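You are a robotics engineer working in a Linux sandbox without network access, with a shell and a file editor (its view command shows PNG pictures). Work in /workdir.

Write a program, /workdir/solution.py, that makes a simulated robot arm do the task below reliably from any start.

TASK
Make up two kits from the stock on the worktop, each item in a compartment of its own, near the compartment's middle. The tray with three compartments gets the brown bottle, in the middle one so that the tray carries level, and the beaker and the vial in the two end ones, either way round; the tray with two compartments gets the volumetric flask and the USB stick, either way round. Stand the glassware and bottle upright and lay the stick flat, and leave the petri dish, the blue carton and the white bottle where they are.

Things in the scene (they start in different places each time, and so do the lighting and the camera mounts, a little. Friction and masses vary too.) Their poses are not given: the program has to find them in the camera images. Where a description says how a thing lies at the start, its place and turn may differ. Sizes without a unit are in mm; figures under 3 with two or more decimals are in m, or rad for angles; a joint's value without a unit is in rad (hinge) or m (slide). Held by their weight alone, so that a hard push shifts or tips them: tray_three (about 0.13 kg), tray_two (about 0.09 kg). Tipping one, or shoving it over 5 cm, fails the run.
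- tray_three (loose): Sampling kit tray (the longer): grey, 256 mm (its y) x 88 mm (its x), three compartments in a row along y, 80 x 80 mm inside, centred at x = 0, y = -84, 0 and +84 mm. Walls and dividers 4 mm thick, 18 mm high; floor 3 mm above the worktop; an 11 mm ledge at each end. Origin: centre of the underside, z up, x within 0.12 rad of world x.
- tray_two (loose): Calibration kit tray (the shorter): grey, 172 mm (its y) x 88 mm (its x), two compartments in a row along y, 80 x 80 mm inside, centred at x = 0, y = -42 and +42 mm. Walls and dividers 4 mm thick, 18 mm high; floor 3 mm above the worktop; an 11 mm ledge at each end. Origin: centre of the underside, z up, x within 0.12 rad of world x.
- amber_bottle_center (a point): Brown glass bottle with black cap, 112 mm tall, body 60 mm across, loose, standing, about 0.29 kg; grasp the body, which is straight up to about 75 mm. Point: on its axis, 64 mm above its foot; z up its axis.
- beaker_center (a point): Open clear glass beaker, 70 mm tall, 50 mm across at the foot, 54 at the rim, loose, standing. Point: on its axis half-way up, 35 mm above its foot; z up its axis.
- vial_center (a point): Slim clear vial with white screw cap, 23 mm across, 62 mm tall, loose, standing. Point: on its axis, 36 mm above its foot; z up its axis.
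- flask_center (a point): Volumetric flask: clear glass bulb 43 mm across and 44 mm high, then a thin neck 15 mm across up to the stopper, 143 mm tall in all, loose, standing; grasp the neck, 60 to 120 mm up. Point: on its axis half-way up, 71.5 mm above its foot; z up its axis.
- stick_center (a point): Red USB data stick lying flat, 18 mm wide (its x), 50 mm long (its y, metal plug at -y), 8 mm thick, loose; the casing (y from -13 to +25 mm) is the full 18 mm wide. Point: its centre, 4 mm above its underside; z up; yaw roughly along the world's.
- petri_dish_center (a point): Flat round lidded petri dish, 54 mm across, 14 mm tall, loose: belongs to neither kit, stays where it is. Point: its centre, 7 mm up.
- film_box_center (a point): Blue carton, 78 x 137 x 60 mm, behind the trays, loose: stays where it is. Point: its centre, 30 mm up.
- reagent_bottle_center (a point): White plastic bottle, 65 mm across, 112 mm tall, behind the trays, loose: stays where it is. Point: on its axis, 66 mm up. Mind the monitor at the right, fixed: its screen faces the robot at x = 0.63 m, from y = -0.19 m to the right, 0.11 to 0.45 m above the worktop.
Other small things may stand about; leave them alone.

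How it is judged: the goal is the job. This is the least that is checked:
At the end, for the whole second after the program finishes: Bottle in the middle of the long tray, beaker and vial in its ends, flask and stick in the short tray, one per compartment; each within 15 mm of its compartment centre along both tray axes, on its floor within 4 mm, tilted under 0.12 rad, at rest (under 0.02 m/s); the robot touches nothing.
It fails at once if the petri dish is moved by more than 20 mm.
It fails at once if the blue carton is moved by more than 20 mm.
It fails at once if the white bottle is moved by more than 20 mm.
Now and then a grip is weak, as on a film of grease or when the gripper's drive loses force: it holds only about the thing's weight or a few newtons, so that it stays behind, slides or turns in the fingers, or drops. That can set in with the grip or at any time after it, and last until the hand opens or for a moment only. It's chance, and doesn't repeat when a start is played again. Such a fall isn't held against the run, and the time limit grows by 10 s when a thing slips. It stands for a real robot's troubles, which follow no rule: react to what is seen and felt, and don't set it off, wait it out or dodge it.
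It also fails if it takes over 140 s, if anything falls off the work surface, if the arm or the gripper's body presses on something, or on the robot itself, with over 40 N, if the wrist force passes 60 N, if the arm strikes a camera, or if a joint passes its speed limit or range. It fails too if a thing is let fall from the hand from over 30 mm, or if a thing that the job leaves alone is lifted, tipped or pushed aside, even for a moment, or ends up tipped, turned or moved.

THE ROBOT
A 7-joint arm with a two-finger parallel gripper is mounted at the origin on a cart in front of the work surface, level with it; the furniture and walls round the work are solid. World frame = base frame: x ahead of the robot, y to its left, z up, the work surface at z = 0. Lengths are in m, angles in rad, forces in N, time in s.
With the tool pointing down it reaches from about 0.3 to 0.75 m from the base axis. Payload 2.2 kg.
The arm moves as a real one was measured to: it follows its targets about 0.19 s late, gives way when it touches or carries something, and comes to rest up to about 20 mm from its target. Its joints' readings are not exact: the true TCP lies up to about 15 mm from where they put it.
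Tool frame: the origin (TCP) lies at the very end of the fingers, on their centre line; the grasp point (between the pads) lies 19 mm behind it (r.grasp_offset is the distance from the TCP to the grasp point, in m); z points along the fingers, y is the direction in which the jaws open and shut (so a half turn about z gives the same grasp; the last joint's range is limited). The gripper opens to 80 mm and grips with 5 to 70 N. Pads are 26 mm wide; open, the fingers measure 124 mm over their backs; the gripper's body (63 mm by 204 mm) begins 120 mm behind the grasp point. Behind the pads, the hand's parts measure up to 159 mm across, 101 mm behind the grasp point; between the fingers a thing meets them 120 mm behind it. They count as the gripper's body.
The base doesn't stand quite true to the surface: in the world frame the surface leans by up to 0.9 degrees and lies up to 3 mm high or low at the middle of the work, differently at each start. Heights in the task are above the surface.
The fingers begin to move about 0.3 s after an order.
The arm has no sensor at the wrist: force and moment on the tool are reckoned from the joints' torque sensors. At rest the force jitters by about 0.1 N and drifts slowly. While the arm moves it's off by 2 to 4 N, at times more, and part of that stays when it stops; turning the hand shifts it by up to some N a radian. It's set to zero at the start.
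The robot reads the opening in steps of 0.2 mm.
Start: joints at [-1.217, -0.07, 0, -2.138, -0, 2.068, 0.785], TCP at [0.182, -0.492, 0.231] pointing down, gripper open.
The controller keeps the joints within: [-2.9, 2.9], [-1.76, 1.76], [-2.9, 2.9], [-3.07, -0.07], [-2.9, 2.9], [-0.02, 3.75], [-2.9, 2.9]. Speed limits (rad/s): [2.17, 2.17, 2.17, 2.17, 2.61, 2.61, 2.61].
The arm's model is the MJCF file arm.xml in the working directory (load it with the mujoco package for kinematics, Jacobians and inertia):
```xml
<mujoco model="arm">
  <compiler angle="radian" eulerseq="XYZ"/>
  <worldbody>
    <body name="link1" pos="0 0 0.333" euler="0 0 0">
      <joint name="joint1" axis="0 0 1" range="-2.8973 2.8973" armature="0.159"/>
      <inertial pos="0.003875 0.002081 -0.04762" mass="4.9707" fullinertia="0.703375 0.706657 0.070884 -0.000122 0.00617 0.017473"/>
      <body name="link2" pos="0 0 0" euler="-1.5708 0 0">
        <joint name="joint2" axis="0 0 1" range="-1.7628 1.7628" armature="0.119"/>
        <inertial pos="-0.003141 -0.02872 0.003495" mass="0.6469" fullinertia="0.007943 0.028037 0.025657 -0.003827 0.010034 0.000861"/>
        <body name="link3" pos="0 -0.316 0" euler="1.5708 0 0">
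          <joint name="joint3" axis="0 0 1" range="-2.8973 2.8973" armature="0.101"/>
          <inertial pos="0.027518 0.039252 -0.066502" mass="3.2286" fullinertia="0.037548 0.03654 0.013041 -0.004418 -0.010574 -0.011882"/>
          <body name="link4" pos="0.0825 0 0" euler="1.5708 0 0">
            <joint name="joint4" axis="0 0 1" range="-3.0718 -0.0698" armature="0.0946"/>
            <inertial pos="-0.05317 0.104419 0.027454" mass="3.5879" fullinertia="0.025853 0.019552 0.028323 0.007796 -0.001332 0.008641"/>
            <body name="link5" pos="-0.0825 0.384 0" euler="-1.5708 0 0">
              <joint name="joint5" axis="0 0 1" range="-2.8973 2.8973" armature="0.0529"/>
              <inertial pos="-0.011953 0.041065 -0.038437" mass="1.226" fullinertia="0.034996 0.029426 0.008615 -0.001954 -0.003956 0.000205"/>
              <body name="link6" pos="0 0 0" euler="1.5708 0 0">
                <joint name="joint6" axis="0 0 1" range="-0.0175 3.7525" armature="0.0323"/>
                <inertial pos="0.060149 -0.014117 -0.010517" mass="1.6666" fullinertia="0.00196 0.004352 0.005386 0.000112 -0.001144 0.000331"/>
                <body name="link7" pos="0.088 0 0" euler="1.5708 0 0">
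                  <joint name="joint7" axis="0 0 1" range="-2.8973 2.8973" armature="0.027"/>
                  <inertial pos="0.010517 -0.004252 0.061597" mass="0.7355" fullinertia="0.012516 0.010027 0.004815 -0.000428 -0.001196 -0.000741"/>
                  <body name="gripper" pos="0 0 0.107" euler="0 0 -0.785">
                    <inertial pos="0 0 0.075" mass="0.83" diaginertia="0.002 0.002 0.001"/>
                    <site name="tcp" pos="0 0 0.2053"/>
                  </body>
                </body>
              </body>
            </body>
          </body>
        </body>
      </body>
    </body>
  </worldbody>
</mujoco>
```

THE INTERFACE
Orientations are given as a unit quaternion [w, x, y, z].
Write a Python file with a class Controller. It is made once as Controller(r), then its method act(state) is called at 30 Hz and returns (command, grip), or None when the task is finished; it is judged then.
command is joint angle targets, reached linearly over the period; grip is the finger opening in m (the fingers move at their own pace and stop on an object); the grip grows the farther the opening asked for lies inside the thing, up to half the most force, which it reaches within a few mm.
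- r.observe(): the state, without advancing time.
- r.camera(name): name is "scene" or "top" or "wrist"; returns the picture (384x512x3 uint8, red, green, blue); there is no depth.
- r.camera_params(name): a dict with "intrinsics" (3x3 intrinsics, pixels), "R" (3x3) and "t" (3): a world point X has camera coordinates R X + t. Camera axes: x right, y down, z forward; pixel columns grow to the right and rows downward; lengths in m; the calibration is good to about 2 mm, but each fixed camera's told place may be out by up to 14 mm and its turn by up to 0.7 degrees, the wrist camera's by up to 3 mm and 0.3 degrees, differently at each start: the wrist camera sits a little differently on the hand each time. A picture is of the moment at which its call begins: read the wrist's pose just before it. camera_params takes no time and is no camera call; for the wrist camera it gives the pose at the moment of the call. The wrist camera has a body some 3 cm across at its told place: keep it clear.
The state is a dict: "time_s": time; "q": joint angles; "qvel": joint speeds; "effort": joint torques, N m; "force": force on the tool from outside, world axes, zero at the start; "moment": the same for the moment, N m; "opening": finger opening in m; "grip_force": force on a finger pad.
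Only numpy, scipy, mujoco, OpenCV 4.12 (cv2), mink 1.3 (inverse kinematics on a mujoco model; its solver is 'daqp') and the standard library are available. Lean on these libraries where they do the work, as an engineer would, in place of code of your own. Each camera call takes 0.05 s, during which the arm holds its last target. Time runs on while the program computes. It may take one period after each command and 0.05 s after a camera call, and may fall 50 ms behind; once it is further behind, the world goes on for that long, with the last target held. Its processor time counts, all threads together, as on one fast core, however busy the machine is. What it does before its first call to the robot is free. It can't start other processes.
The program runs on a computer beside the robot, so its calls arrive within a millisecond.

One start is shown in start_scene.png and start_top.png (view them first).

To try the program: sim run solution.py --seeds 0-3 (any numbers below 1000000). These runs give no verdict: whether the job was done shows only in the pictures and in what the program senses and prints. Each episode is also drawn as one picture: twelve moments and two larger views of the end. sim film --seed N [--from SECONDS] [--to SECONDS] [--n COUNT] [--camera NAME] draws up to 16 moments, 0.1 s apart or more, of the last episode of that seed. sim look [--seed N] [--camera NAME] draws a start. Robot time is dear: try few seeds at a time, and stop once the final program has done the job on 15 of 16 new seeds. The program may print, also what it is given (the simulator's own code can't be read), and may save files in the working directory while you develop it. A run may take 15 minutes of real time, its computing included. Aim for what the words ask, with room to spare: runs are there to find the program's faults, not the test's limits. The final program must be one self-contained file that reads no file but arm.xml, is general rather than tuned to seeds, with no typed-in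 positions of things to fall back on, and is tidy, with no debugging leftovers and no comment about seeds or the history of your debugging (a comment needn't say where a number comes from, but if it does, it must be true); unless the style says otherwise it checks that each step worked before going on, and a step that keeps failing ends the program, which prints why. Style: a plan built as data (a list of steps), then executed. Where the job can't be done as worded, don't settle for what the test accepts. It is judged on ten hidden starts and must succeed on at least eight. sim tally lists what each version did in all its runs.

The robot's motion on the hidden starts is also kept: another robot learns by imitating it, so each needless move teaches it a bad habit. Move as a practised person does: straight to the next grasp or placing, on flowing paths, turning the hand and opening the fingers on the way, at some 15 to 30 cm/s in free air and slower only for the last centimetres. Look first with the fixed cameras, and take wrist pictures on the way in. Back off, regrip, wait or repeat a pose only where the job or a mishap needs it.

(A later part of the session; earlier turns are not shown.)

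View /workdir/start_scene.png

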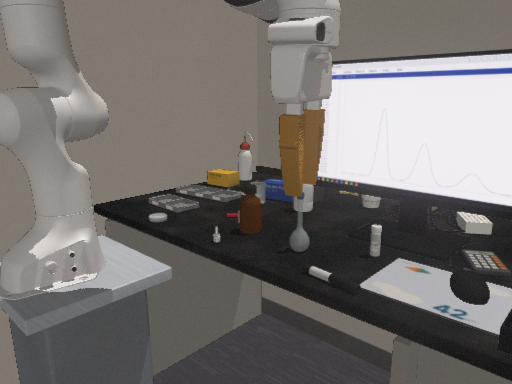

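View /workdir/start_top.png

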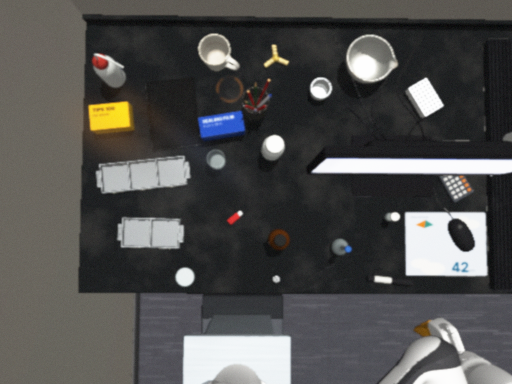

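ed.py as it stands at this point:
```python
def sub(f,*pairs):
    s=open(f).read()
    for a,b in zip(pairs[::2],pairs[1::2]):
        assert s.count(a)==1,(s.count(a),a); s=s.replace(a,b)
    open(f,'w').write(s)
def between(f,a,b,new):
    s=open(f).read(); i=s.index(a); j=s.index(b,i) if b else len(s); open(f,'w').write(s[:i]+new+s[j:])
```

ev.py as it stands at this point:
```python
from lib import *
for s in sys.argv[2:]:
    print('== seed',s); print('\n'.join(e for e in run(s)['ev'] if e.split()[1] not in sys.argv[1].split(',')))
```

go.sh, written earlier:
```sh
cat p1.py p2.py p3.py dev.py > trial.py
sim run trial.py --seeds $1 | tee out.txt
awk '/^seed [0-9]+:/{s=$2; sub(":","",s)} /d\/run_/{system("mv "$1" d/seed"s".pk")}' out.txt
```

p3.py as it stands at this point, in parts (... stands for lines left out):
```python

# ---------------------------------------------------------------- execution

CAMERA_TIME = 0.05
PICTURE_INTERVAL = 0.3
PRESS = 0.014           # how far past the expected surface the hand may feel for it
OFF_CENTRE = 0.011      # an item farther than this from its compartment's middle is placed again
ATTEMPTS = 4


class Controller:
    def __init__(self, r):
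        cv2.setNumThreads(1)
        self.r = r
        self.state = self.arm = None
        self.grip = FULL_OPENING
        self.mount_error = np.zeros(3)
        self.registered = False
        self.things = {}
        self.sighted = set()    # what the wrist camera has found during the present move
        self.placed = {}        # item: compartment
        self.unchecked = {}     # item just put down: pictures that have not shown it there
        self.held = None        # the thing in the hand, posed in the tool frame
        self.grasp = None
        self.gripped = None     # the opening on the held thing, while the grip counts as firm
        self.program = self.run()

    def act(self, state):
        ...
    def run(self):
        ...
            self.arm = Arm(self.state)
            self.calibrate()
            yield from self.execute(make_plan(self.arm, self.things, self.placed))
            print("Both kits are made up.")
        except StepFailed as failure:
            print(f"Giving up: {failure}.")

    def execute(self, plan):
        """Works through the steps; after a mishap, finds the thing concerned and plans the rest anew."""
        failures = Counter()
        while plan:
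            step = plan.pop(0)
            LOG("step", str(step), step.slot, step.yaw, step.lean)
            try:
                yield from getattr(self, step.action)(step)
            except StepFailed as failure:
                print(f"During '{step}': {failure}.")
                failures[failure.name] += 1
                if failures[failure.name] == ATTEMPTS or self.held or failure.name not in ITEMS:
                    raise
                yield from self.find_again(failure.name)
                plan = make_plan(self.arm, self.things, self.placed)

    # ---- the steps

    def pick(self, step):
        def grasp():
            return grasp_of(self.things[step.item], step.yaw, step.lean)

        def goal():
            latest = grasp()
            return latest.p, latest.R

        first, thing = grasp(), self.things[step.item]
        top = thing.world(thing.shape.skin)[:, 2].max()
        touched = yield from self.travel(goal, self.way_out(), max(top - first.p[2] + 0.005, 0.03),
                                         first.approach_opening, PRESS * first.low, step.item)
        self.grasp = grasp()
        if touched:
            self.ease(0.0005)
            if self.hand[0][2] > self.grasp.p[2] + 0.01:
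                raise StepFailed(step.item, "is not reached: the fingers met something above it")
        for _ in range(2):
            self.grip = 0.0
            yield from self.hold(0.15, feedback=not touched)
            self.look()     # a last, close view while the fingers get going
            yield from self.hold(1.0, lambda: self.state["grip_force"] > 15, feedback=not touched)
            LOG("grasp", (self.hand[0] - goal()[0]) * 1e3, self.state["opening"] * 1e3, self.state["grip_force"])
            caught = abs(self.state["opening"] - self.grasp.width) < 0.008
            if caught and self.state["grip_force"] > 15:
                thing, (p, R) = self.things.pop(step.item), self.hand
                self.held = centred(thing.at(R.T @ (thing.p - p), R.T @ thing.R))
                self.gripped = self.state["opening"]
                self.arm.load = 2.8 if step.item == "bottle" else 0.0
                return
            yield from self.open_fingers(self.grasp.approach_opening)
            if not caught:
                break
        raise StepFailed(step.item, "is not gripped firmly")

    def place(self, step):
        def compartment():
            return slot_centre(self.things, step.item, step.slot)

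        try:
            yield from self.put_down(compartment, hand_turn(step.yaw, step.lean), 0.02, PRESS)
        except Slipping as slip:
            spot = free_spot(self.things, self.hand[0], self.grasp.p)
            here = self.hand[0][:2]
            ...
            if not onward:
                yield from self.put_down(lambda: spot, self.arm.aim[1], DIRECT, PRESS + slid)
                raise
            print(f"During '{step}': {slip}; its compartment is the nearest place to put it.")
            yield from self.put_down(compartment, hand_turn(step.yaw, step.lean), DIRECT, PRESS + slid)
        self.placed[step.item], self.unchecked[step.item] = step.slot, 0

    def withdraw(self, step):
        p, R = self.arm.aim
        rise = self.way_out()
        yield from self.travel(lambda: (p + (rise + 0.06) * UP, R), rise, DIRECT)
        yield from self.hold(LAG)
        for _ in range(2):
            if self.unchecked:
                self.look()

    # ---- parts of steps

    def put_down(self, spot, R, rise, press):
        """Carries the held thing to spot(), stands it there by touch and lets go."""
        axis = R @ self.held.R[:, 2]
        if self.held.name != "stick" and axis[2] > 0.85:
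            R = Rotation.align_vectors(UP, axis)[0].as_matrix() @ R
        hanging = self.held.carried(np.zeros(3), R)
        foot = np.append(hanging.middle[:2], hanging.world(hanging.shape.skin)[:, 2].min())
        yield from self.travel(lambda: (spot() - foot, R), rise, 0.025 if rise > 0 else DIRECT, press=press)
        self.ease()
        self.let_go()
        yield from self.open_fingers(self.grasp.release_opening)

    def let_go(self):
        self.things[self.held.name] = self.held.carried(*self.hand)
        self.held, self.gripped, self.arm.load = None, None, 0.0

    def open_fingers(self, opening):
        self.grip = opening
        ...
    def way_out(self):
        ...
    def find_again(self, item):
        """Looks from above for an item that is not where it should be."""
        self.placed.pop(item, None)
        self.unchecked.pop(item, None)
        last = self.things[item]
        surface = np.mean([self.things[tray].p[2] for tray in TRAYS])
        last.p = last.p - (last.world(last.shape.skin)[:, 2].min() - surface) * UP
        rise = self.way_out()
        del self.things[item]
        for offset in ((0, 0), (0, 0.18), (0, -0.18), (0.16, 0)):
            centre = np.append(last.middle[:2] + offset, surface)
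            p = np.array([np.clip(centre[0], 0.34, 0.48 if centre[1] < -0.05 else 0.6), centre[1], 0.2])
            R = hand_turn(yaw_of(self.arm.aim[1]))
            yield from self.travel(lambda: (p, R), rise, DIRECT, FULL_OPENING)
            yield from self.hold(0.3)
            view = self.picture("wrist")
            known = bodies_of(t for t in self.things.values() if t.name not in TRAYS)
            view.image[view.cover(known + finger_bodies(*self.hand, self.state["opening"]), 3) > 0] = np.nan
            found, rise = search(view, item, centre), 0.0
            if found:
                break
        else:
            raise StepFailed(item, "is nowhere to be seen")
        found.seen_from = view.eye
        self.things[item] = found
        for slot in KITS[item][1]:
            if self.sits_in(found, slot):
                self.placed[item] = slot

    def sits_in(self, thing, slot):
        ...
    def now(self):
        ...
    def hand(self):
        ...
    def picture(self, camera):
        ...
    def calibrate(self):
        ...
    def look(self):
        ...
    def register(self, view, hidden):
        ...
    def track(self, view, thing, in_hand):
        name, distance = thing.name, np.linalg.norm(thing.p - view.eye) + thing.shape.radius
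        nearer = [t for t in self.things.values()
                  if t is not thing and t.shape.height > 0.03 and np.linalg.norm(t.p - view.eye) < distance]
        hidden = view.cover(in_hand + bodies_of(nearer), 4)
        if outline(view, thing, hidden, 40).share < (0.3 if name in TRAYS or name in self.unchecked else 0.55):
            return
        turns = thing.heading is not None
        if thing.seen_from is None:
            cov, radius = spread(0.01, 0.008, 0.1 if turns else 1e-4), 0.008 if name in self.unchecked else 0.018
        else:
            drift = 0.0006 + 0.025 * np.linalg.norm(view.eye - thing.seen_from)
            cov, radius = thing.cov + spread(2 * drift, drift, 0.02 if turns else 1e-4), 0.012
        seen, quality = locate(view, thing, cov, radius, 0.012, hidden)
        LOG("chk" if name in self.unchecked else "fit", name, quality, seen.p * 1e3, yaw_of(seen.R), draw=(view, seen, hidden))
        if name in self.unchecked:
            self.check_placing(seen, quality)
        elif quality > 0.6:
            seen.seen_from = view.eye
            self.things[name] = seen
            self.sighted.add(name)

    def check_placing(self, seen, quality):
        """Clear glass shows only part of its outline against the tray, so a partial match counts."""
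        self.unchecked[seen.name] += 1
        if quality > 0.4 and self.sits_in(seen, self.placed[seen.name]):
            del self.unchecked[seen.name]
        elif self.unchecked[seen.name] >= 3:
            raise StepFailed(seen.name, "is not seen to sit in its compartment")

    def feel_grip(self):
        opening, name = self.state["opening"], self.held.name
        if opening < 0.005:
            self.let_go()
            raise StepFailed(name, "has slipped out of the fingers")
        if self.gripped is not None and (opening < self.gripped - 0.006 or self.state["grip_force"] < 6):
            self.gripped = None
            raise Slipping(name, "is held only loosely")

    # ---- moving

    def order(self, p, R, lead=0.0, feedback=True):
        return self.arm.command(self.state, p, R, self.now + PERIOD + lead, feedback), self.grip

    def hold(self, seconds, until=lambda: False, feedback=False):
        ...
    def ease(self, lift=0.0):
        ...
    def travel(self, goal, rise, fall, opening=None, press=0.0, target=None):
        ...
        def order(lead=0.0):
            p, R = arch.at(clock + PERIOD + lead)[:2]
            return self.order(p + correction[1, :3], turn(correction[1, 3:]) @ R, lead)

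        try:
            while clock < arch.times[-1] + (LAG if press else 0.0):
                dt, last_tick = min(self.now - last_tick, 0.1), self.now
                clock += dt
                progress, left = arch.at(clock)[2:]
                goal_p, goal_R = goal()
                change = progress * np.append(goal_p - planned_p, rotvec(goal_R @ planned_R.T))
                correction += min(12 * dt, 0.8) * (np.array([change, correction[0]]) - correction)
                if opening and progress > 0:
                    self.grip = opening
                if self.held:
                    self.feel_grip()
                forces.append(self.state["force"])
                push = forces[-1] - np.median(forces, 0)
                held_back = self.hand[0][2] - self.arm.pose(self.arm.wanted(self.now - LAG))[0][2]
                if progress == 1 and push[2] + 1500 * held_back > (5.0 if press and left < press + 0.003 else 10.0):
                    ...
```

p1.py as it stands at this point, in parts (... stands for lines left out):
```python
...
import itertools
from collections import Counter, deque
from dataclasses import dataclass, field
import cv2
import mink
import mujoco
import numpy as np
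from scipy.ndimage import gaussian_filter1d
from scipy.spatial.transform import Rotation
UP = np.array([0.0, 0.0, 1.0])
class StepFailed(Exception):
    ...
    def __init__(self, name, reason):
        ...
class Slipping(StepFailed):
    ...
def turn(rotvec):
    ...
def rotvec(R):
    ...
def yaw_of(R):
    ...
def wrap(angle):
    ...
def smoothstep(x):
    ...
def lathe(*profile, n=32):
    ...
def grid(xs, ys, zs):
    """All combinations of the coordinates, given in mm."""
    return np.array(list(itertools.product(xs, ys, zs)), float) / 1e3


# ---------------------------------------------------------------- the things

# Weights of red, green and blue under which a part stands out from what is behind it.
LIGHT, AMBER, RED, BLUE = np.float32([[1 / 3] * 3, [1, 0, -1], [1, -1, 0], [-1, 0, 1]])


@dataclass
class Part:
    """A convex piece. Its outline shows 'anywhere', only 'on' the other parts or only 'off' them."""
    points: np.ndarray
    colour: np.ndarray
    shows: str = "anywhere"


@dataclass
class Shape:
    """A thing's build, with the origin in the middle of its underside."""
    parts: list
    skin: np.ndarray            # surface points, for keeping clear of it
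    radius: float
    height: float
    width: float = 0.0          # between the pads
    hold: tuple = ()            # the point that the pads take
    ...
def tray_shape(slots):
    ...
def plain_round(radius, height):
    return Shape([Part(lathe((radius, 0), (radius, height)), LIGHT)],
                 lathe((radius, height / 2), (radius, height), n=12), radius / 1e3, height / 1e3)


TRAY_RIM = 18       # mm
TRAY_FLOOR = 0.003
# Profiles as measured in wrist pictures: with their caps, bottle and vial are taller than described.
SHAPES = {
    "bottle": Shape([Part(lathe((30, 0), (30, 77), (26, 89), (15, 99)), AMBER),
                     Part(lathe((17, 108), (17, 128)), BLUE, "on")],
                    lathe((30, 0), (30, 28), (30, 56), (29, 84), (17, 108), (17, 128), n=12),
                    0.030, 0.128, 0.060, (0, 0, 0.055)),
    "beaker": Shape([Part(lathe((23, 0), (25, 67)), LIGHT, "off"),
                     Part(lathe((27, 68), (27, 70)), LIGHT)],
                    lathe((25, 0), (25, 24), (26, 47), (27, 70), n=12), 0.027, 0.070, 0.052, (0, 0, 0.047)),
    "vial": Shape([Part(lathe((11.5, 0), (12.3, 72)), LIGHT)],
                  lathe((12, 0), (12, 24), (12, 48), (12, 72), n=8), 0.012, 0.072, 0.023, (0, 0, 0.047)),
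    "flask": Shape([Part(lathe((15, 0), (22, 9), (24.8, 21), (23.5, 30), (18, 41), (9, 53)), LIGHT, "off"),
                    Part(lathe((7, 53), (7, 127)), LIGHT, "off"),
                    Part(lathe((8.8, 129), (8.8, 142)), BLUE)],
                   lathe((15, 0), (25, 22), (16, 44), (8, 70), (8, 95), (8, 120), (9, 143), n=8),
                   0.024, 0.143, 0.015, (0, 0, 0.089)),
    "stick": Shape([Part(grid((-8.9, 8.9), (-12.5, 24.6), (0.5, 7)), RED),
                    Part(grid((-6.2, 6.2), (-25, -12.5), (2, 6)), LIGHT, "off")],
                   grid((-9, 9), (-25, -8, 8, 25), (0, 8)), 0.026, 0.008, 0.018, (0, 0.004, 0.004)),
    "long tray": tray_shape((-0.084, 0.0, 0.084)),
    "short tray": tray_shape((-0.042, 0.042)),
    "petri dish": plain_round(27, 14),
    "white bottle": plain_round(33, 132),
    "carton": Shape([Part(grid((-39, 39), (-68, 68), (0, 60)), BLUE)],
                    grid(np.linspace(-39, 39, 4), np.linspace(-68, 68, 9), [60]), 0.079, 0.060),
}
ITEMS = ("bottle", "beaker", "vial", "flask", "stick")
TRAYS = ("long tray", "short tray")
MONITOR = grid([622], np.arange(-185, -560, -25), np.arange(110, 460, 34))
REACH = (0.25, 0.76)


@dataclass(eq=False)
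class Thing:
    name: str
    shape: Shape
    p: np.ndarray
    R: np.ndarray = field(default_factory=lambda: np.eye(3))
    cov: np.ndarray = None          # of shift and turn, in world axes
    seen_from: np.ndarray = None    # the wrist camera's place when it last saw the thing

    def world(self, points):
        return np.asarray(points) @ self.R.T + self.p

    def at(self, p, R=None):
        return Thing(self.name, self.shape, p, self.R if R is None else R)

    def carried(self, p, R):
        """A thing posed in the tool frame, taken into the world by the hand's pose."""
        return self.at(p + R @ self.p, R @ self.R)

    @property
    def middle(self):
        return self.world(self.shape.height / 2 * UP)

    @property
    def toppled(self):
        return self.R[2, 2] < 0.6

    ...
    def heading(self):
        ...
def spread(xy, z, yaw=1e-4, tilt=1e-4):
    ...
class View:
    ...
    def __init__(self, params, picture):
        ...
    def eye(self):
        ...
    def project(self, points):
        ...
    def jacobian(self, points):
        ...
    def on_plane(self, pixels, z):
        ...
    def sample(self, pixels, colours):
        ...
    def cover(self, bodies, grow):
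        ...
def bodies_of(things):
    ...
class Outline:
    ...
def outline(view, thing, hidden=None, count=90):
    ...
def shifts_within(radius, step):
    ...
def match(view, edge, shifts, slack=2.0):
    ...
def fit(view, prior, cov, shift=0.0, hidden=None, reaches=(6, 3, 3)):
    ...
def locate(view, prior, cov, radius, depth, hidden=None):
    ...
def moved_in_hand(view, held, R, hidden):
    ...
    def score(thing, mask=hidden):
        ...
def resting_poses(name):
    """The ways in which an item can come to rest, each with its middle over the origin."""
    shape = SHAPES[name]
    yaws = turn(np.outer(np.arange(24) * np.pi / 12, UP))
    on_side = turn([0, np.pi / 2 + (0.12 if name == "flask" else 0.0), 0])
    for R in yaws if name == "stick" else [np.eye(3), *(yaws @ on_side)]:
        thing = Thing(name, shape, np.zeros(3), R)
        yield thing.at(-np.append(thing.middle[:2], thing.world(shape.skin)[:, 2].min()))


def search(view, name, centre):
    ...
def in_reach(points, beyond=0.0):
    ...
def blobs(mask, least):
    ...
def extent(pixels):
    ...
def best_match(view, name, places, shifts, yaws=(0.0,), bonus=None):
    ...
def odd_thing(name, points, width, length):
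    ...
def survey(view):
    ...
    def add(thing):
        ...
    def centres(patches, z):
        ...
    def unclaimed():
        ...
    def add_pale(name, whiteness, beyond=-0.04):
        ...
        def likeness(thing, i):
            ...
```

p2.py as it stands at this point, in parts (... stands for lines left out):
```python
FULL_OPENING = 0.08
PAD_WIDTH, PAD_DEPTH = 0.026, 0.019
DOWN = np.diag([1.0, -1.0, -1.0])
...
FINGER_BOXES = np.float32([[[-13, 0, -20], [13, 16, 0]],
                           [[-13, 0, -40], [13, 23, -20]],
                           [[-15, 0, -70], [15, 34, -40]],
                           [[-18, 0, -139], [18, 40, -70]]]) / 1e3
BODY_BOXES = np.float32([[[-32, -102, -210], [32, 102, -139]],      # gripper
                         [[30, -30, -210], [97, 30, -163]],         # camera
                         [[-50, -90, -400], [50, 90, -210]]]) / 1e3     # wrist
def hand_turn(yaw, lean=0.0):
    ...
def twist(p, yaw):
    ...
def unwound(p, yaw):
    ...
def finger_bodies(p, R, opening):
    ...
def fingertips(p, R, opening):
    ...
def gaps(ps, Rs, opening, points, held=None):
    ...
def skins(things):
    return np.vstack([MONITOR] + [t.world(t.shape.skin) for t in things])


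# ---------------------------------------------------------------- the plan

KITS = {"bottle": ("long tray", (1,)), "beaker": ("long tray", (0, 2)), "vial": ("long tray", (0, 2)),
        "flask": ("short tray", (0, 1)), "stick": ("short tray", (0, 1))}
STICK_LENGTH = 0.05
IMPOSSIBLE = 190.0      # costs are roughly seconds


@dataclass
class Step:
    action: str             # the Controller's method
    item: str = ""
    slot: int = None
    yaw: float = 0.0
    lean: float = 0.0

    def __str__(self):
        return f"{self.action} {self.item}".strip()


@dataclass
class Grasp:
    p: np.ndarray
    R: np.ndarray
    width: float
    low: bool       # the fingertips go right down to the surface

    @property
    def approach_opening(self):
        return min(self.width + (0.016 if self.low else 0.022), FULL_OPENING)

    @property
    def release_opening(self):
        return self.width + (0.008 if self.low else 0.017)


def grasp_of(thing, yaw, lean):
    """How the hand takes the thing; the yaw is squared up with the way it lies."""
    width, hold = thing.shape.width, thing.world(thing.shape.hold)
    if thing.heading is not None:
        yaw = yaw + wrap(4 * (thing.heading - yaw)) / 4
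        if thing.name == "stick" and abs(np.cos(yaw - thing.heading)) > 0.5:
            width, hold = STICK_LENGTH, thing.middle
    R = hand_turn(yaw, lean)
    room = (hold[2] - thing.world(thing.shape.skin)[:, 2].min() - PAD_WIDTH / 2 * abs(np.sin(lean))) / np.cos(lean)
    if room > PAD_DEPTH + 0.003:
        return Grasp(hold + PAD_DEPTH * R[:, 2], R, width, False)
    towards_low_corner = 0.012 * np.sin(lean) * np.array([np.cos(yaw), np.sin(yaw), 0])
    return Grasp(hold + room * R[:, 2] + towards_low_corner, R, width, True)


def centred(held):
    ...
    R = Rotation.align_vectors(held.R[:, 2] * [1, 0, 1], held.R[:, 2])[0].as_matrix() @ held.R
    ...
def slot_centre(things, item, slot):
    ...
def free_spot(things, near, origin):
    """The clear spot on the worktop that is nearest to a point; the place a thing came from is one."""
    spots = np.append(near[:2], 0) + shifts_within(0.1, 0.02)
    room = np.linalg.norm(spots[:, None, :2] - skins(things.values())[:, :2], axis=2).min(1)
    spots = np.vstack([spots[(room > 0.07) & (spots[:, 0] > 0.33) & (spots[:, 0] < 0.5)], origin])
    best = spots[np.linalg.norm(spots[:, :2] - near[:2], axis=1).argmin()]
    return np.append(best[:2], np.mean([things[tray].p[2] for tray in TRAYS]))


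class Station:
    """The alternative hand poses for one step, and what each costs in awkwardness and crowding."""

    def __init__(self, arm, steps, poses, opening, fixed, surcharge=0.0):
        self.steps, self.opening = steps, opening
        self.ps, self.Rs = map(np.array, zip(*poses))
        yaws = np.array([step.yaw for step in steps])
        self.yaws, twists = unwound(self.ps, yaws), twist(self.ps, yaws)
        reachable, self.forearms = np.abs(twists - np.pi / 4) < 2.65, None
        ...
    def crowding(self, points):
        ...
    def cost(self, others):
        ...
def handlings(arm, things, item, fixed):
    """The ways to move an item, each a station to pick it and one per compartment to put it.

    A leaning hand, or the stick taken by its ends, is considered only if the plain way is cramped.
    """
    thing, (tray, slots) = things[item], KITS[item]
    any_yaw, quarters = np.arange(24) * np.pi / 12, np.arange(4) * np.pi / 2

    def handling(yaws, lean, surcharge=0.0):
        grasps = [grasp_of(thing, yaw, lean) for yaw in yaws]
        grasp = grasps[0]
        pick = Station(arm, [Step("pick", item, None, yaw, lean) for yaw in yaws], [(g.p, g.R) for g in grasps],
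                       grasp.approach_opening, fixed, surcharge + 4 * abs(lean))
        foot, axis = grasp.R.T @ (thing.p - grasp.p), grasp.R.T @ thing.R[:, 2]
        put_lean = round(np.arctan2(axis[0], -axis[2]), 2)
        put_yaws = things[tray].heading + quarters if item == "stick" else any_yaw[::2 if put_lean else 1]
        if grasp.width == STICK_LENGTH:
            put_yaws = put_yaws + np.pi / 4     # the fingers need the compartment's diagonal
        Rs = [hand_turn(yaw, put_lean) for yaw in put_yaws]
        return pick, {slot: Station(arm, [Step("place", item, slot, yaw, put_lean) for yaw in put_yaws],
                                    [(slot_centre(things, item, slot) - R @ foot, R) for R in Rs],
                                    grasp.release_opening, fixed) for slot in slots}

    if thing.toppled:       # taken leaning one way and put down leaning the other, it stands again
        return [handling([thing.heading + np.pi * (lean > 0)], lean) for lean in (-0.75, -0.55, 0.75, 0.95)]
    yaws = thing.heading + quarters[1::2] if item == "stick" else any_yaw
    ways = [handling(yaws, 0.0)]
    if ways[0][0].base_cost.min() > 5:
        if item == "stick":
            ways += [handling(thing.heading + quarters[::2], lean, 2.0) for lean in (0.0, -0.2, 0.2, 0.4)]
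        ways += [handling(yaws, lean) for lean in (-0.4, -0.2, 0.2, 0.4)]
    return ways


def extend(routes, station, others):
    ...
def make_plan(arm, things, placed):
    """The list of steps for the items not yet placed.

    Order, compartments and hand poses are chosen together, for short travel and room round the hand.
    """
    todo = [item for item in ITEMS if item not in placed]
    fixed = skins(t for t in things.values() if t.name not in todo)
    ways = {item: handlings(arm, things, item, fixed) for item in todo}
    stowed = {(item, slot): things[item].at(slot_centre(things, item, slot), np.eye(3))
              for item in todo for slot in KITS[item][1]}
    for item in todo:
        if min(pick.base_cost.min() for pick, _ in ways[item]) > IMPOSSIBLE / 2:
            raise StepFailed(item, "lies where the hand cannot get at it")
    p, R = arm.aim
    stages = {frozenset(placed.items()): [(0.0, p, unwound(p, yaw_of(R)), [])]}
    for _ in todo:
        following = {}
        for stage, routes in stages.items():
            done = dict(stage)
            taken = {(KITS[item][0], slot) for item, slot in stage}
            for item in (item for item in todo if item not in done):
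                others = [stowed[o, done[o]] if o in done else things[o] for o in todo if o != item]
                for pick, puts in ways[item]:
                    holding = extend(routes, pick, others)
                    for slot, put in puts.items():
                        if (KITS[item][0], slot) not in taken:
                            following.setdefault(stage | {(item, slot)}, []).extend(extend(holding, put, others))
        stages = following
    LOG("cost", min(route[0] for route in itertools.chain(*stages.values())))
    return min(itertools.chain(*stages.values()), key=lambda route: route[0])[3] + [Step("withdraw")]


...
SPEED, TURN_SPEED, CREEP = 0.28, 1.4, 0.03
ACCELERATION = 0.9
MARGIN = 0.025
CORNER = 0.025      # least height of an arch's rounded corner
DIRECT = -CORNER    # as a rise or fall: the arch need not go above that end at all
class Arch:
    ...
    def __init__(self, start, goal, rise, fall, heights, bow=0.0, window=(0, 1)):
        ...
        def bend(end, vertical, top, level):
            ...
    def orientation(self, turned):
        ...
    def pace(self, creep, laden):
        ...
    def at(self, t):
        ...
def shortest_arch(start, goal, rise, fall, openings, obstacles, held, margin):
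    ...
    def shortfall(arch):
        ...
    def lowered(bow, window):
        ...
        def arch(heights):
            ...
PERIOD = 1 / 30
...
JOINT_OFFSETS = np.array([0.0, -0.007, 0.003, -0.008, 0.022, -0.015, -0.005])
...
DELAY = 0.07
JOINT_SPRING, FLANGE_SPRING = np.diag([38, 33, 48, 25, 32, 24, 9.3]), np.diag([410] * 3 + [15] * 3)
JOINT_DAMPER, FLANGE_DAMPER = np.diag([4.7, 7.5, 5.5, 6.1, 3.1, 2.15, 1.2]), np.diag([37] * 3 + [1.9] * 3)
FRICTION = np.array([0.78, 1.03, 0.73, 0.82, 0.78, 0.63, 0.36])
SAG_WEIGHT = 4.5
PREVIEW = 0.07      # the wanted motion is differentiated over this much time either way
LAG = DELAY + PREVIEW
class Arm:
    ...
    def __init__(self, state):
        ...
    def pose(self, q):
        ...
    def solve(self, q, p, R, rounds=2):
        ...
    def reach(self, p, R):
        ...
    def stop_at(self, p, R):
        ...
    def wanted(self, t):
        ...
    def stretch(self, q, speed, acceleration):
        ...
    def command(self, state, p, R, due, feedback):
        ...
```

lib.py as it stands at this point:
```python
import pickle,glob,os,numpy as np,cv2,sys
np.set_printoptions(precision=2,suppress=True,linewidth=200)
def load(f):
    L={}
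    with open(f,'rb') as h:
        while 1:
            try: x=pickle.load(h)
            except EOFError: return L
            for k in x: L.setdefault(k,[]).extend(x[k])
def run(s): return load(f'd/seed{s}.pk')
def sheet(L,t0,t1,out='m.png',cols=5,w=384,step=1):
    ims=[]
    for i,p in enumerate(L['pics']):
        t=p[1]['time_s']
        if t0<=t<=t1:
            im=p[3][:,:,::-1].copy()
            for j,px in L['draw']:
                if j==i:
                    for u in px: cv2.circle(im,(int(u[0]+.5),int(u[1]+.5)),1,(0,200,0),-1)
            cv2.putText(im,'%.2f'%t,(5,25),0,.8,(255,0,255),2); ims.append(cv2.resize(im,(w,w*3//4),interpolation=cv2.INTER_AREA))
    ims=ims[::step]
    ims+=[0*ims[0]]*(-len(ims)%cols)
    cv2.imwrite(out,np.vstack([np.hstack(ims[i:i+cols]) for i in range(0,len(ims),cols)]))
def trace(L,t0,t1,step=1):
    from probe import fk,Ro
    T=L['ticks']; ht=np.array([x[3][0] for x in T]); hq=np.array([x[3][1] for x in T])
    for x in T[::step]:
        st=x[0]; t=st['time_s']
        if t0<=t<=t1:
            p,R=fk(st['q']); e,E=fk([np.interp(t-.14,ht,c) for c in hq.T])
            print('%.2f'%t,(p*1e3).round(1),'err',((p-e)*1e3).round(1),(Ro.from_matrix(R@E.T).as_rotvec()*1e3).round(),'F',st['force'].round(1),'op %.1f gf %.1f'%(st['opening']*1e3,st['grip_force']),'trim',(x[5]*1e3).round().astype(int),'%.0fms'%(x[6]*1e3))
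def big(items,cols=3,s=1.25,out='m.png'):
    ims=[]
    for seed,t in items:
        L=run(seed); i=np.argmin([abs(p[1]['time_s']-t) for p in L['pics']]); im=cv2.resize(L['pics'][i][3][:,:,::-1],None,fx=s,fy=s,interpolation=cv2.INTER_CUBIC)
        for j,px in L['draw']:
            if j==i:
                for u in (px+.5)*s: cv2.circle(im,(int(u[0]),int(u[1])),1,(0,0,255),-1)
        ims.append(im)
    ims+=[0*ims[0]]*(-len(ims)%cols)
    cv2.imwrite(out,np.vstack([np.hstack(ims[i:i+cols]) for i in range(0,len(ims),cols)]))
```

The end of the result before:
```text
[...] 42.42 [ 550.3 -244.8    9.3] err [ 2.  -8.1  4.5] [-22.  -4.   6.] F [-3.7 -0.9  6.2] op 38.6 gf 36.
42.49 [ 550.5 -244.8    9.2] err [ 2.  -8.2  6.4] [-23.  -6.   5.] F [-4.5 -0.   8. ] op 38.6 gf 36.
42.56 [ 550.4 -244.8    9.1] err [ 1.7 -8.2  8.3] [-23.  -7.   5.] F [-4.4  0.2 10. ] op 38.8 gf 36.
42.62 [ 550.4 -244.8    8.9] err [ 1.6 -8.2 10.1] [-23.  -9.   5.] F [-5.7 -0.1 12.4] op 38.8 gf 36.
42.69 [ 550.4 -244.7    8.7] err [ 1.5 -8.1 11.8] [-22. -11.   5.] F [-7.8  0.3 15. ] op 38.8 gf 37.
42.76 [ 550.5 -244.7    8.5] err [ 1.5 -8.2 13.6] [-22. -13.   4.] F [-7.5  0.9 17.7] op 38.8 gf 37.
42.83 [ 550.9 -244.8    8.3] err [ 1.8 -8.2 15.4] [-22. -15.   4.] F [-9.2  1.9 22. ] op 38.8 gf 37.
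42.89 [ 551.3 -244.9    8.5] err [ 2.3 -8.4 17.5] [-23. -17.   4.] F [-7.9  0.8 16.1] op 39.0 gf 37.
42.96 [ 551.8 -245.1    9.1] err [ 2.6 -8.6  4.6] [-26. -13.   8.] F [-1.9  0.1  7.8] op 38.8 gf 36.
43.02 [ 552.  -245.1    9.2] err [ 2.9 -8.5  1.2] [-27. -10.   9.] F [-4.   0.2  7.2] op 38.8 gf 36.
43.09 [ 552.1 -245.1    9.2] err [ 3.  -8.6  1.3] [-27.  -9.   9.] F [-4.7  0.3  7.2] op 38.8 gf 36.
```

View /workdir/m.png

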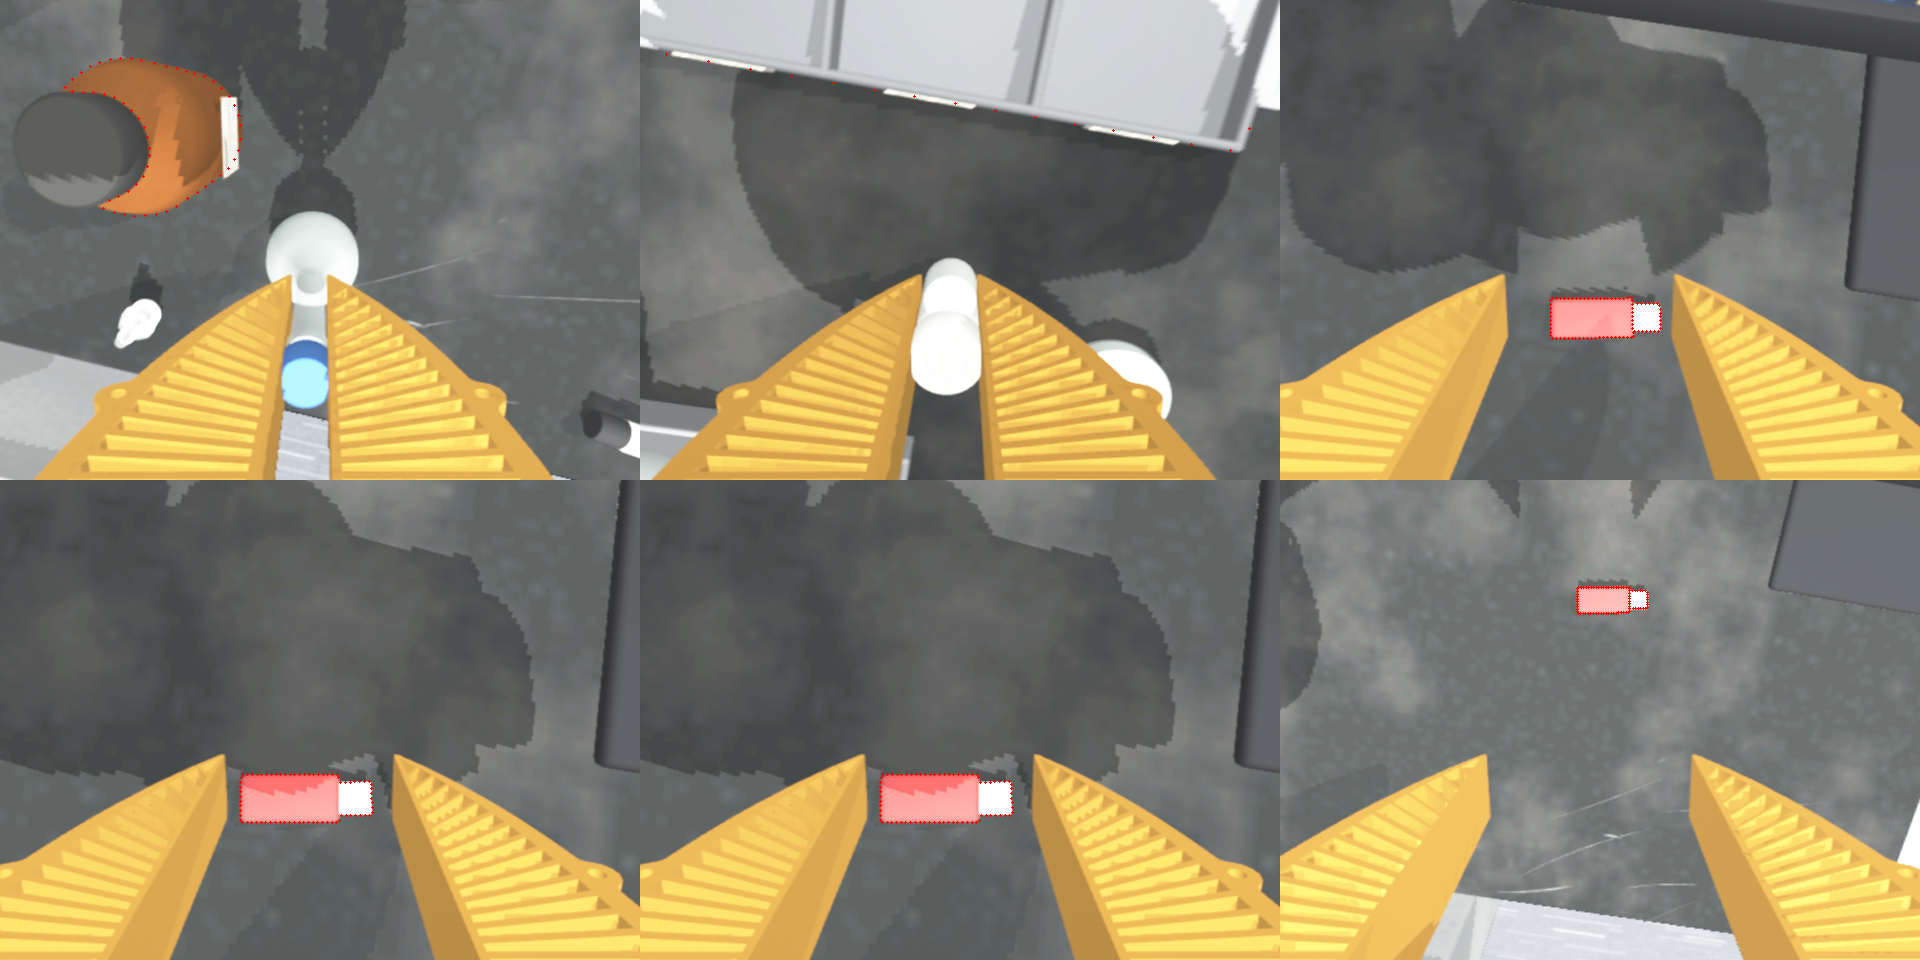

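```bash
cd /workdir; sed -i "s/p,R=fk(st\['q'\]);/p,R=fk(st['q']+np.array([0.0, -0.007, 0.003, -0.008, 0.022, -0.015, -0.005]));/" lib.py; python - <<'E'
from ed import *
between('p3.py','    def execute(','    def withdraw','''    def execute(self, plan):
        """Works through the steps. A slipping thing is gripped afresh; a lost one is sought and the rest replanned."""
        failures = Counter()
        while plan:
            step = plan.pop(0)
            LOG("step", str(step), step.slot, step.yaw, step.lean)
            try:
                yield from getattr(self, step.action)(step)
            except StepFailed as failure:
                print(f"During '{step}': {failure}.")
                failures[failure.name] += 1
                if failures[failure.name] == ATTEMPTS or self.held or failure.name not in ITEMS:
                    raise
                if isinstance(failure, Slipping):
                    plan[:0] = [Step("regrip", step.item), step]
                else:
                    yield from self.find_again(failure.name)
                    plan = make_plan(self.arm, self.things, self.placed)

    # ---- the steps

    def pick(self, step):
        thing = self.things[step.item]
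        above = thing.world(thing.shape.skin)[:, 2].max() - grasp_of(thing, step.yaw, step.lean).p[2]
        yield from self.take(step.item, step.yaw, step.lean, self.way_out(), max(above + 0.005, 0.03))

    def regrip(self, step):
        """Takes the thing that has just been set down between the fingers."""
        self.sighted.clear()
        self.look()
        if step.item not in self.sighted or self.things[step.item].R[2, 2] < 0.99:
            raise StepFailed(step.item, "does not stand between the fingers")
        R = self.arm.aim[1]
        yield from self.take(step.item, yaw_of(R), np.arcsin(R[2, 0]), DIRECT, DIRECT)

    def place(self, step):
        def compartment():
            return slot_centre(self.things, step.item, step.slot)

        R = hand_turn(step.yaw, step.lean)
        try:
            felt = yield from self.put_down(compartment, R, 0.02, 0.025, PRESS)
        except Slipping as slip:
            here = self.held.carried(*self.arm.aim).middle[:2]
            spot = free_spot(self.things, here, self.origin)
            to_spot = np.linalg.norm(spot[:2] - here)
            slid = max(self.held.world(self.held.shape.hold)[2] + PAD_DEPTH * (not self.grasp.low), 0.0)
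            if np.linalg.norm(compartment()[:2] - here) > to_spot + 0.12:
                yield from self.put_down(lambda: spot, self.arm.aim[1], DIRECT, DIRECT if to_spot < 0.02 else 0.0,
                                         0.008 + slid)
                raise
            print(f"During '{step}': {slip}; its compartment is the nearest place to put it.")
            yield from self.put_down(compartment, R, DIRECT, 0.02, 0.008 + slid)
            felt = False
        self.placed[step.item], self.unchecked[step.item] = step.slot, Placing(felt)

''')
between('p3.py','    def put_down','        axis = R @','''    def take(self, item, yaw, lean, rise, fall):
        """Goes to the item and closes on it until the grip is firm."""
        def goal():
            self.grasp = grasp_of(self.things[item], yaw, lean)
            return self.grasp.p, self.grasp.R

        goal()
        touched = yield from self.travel(goal, rise, fall, self.grasp.approach_opening, PRESS * self.grasp.low,
                                         item if fall > 0 else None)
        if touched:
            self.ease(0.0005)
            if self.hand[0][2] > self.grasp.p[2] + 0.01:
                raise StepFailed(item, "is not reached: the fingers met something above it")
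        self.settle_checks()
        for _ in range(2):
            self.grip = self.grasp.closed_opening
            yield from self.hold(0.15, feedback=not touched)
            self.look()     # a last, close view while the fingers get going
            yield from self.hold(0.9, lambda: self.state["grip_force"] > FIRM, feedback=not touched)
            LOG("grasp", (self.hand[0] - self.grasp.p) * 1e3, self.state["opening"] * 1e3, self.state["grip_force"])
            caught = abs(self.state["opening"] - self.grasp.width) < 0.008
            if caught and self.state["grip_force"] > FIRM:
                thing, (p, R) = self.things.pop(item), self.hand
                self.held, self.origin = centred(thing.at(R.T @ (thing.p - p), R.T @ thing.R)), thing.footing
                self.gripped = self.state["opening"]
                self.arm.load = BOTTLE_WEIGHT if item == "bottle" else 0.0
                return
            yield from self.open_fingers(self.grasp.approach_opening)
            if not caught:
                break
        raise StepFailed(item, "is not gripped firmly")

    def put_down(self, spot, R, rise, fall, press):
        """Carries the held thing to spot() and lets go; says whether it was felt to land at the right height."""
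''')
between('p3.py','        hanging = self','    def let_go','''        footing = self.held.carried(np.zeros(3), R).footing
        touched = yield from self.travel(lambda: (spot() - footing, R), rise, fall, press=press)
        landed = touched and abs(self.hand[0][2] + footing[2] - spot()[2]) < 0.009
        self.ease()
        self.let_go()
        yield from self.open_fingers(self.grasp.release_opening)
        return landed

''')
between('p3.py','    def check_placing','    def feel_grip','''    def check_placing(self, seen, quality):
        if quality > 0.5 and self.sits_in(seen, self.placed[seen.name]):
            del self.unchecked[seen.name]
        elif quality > 0.7:
            raise StepFailed(seen.name, "is off its compartment's middle")
        else:
            self.unchecked[seen.name].misses += 1
            if self.unchecked[seen.name].misses == 3:
                self.settle_checks()

    def settle_checks(self):
        """Judges a placing that no picture has confirmed. Clear glass may not show against the tray: then touch decides."""
        while self.unchecked:
            item, placing = self.unchecked.popitem()
            if item not in CLEAR_GLASS or not placing.felt:
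                raise StepFailed(item, "is not seen to sit in its compartment")

''')
sub('p3.py','''                self.look()

    # ---- parts''','''                self.look()
        self.settle_checks()

    # ---- parts''','ATTEMPTS = 4\n','''FIRM, LOOSE = 10.0, 6.0     # pad forces
BOTTLE_WEIGHT = 2.8
CLEAR_GLASS = ("beaker", "vial", "flask")
ATTEMPTS = 5


@dataclass
class Placing:
    """An item just put into its compartment, until a wrist picture confirms it."""
    felt: bool          # it was firmly held and landed at the floor's height
    misses: int = 0     # pictures that did not show it
''','# item just put down: pictures that have not shown it there','# item: Placing','self.grasp = None','self.grasp = self.origin = None',
'last.p - (last.world(last.shape.skin)[:, 2].min() - surface) * UP','last.p + (surface - last.footing[2]) * UP',
'''                if progress == 1 and push[2] + 1500 * held_back > (5.0 if press and left < press + 0.003 else 10.0):''','''                feeling = press and left < press + 0.003
                if (feeling or progress == 1) and push[2] + 1500 * held_back > (5.0 if feeling else 10.0):''',
'(0.3 if name in TRAYS or name in self.unchecked else 0.55)','(0.3 if name in TRAYS or at_hand else 0.55)','0.008 if name in self.unchecked else 0.018','0.008 if at_hand else 0.018',
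'''        hidden = view.cover(in_hand + bodies_of(nearer), 4)
''','''        hidden = view.cover(in_hand + bodies_of(nearer), 4)
        at_hand = name in self.unchecked or np.linalg.norm(thing.world(thing.shape.hold) - self.hand[0]) < 0.045
''')
sub('p1.py','hold: tuple = ()            #','hold: tuple = (0, 0, 0)     #','''    @property
    def toppled''','''    @property
    def footing(self):
        """The point under its middle, as low as its lowest part."""
        return np.append(self.middle[:2], self.world(self.shape.skin)[:, 2].min())

    @property
    def toppled''','-np.append(thing.middle[:2], thing.world(shape.skin)[:, 2].min())','-thing.footing')
between('p2.py','    spots = np.vstack([spots[','\n\nclass Station','''    clear = (room > 0.065) & (spots[:, 0] > 0.33) & (spots[:, 0] < np.where(spots[:, 1] < -0.05, 0.49, 0.6))
    best = min([origin, *spots[clear]], key=lambda spot: np.linalg.norm(spot[:2] - near[:2]))
    surface = min([origin] + [things[tray].p for tray in TRAYS], key=lambda p: np.linalg.norm(p - best))
    return np.append(best[:2], surface[2])
''')
sub('p2.py','''    @property
    def release_opening''','''    @property
    def closed_opening(self):
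        """Under the full force the stick's narrow ends would dig into the pads."""
        return STICK_LENGTH - 0.007 if self.width == STICK_LENGTH else 0.0

    @property
    def release_opening''','thing.world(thing.shape.skin)[:, 2].min() - PAD','thing.footing[2] - PAD',
'        stages = following\n','        stages = {stage: sorted(routes, key=lambda route: route[0])[:50] for stage, routes in following.items()}\n',
'''    return ways
''','''    return sorted(ways, key=lambda way: way[0].base_cost.min() + min(put.base_cost.min() for put in way[1].values()))[:4]
''')
E
cat > inj.py <<'E'

INJ=dict(%s)
Dev=Controller
class Controller(Dev):
    def place(s,step):
        k=INJ.pop(step.item,None)
        if k=='topple':
            T=dict(s.things); sp=np.array([.44,-.12,0])+shifts_within(.2,.01); sp=sp[(sp[:,0]>.4)&(sp[:,0]<.48)]
            sp=sp[np.linalg.norm(sp[:,None,:2]-skins(T.values())[:,:2],axis=2).min(1).argmax()]; sp[2]=s.origin[2]
            s.gripped=None
            yield from s.put_down(lambda:sp,hand_turn(.5,-.65),.02,.025,.02)
            s.grip=.08; yield from s.hold(.8)
            raise StepFailed(step.item,'INJECTED')
        g=super().place(step); t0=s.now; w=s.state['opening']
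        for c,grip in g:
            if k and s.held and s.now-t0>k[0]: grip=s.grasp.width+k[1] if s.now-t0<k[2] else grip
            yield c,grip
E
cat > goi.sh <<'E'
cat p1.py p2.py p3.py dev.py > inject.py; python -c "import sys;print(open('inj.py').read()%sys.argv[1])" "$2" >> inject.py
sim run inject.py --seeds $1 | tee out.txt
awk '/^seed [0-9]+:/{s=$2; sub(":","",s)} /d\/run_/{system("mv "$1" d/seed"s".pk")}' out.txt
E
bash go.sh 132;  python ev.py fit,arch,chk,cost 132; bash goi.sh 4,5 "vial='topple',flask='topple'"; python ev.py fit,arch,chk 4 5
```

```text
seed 132: ran (34.05 s, 0.55 s of it while the program computed)
  peaks (forces smoothed over 0.04 s; joint_speed as a share of its limit): {'wrist_N': 8.61, 'joint_speed': 0.44}
  printed:
    d/run_219872319.pk
    32.6 Both kits are made up.
seed 132 drawn, picture: /workdir/pics/film_13_132.png
1 run
== seed 132
0.11 calib 1.000 [ 1.299  0.512 -0.195]
0.11 step pick flask None 0.262 0.000
1.78 register 1 0.858 [-0.012  0.015 -0.   ]
3.55 grasp [0.363 0.723 0.13 ] 13.104 10.166
3.55 step place flask 1 0.262 -0.000
5.85 inhand flask 0.000 0.406 0.800 13.153
6.17 inhand flask 0.542 0.434 0.350 20.247
6.58 touch [-0.103  0.779  2.608] 16.578
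6.98 step pick vial None 0.262 0.000
8.12 sits flask 1 [-2.841  4.432 -3.986]
10.03 grasp [ 0.198 -0.699  0.247] 21.000 10.480
10.03 step place vial 2 0.262 -0.000
12.55 touch [ 1.327  1.164 -3.628] 9.818
12.95 step pick bottle None 0.262 0.000
13.45 sits vial 2 [ 1.021  2.059 -3.515]
16.35 grasp [-0.681 -0.61   0.148] 57.120 34.978
16.35 step place bottle 1 1.047 -0.000
18.68 touch [0.239 1.082 1.141] 5.771
19.08 step pick beaker None 1.571 -0.200
19.58 sits bottle 1 [1.204 0.729 0.891]
22.10 grasp [-0.936 -0.221 -0.349] 50.064 24.602
22.10 step place beaker 0 1.571 -0.200
24.13 touch [-0.042  1.664 -2.254] 9.866
24.53 step pick stick None 0.193 0.400
25.03 sits beaker 0 [0.048 0.439 1.016]
27.78 touch [ 0.788 -0.216 -6.776] 6.417
28.33 grasp [ 1.504 -0.519 -5.831] 46.032 13.164
28.33 step place stick 0 2.467 0.400
31.27 touch [-1.26  -0.056  3.787] 11.422
31.70 step withdraw None 0.000 0.000
32.20 sits stick 0 [-0.518  0.22   4.066]
32.65 PRINT Both kits are made up.
seed 4: ran (10.22 s, 0.54 s of it while the program computed)
  peaks (forces smoothed over 0.04 s; joint_speed as a share of its limit): {'wrist_N': 4.99, 'joint_speed': 0.4}
  printed:
    d/run_219962356.pk
    6.7 During 'place flask': the flask INJECTED.
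    8.4 Giving up: the flask lies where the hand cannot get at it.
seed 5: ran (38.79 s, 1.38 s of it while the program computed)
  peaks (forces smoothed over 0.04 s; joint_speed as a share of its limit): {'wrist_N': 7.4, 'joint_speed': 0.67}
  printed:
    d/run_219962468.pk
    13.6 During 'place flask': the flask INJECTED.
    35.2 During 'place vial': the vial INJECTED.
    36.9 Giving up: the vial lies where the hand cannot get at it.
seed 4 drawn, picture: /workdir/pics/film_15_4.png
seed 5 drawn, picture: /workdir/pics/film_15_5.png
2 run
== seed 4
0.20 calib 0.976 [ 0.373 -0.366  1.057]
0.20 cost 26.200
0.20 step pick flask None 5.236 0.000
1.70 register 2 0.807 [ 0.012 -0.006  0.   ]
2.98 grasp [ 0.39   0.234 -0.137] 13.104 10.043
2.98 step place flask 1 5.236 0.000
5.53 touch [0.422 0.598 5.22 ] 6.524
6.73 PRINT During 'place flask': the flask INJECTED.
8.38 search flask 0.787 [ 373.663 -252.882   32.042] [ 0.827  0.553 -0.104]
8.38 sits flask 0 [-143.634 -442.208   29.042]
8.38 sits flask 1 [-143.634 -526.208   29.042]
8.38 PRINT Giving up: the flask lies where the hand cannot get at it.
== seed 5
0.21 calib 0.977 [ 1.04  -1.92   0.297]
0.21 cost 25.422
0.21 step pick beaker None 0.000 0.000
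1.39 register 1 0.815 [ 0.003 -0.006  0.   ]
3.09 grasp [0.711 0.137 0.786] 50.064 25.773
3.09 step place beaker 2 0.262 0.000
6.86 touch [0.522 0.665 1.858] 13.512
7.22 step pick flask None 0.262 0.000
7.72 sits beaker 2 [ 0.085  0.904 -1.595]
10.49 grasp [-0.376 -0.393  0.624] 13.104 10.345
10.49 step place flask 1 0.524 0.000
12.39 touch [0.616 2.146 4.4  ] 5.118
13.62 PRINT During 'place flask': the flask INJECTED.
15.34 search flask 0.843 [436.066 -98.961  28.548] [ 0.896  0.431 -0.104]
15.34 sits flask 0 [-150.579 -312.234   25.547]
15.34 sits flask 1 [-150.579 -396.234   25.547]
15.34 cost 19.003
15.34 step pick flask None 0.448 -0.550
17.79 touch [-0.198  1.152  5.325] 5.849
18.34 grasp [0.115 1.182 5.616] 11.928 35.530
18.34 step place flask 1 1.571 1.120
20.96 inhand flask 0.389 0.473 0.647 32.675
22.27 touch [-0.235 -0.171 -4.041] 8.329
22.68 step pick stick None 1.647 0.000
23.18 sits flask 1 [-0.043  4.233 -3.877]
25.24 touch [-1.285  0.33   3.457] 8.382
25.79 grasp [-0.362  0.283  4.196] 15.456 35.054
25.79 step place stick 0 1.507 0.000
27.73 touch [-0.507  1.078 -0.016] 7.081
28.12 step pick vial None 2.356 0.000
28.62 sits stick 0 [0.246 1.373 1.181]
31.04 grasp [-1.192 -0.065 -0.187] 21.000 11.286
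31.04 step place vial 0 1.047 -0.000
33.96 touch [0.031 1.577 1.312] 5.461
35.16 PRINT During 'place vial': the vial INJECTED.
36.91 search vial 0.879 [515.366 -93.84   12.414] [-0.871 -0.49  -0.016]
36.91 sits vial 0 [  50.475 -156.686    9.984]
36.91 sits vial 2 [  50.475 -324.686    9.984]
36.91 PRINT Giving up: the vial lies where the hand cannot get at it.
```

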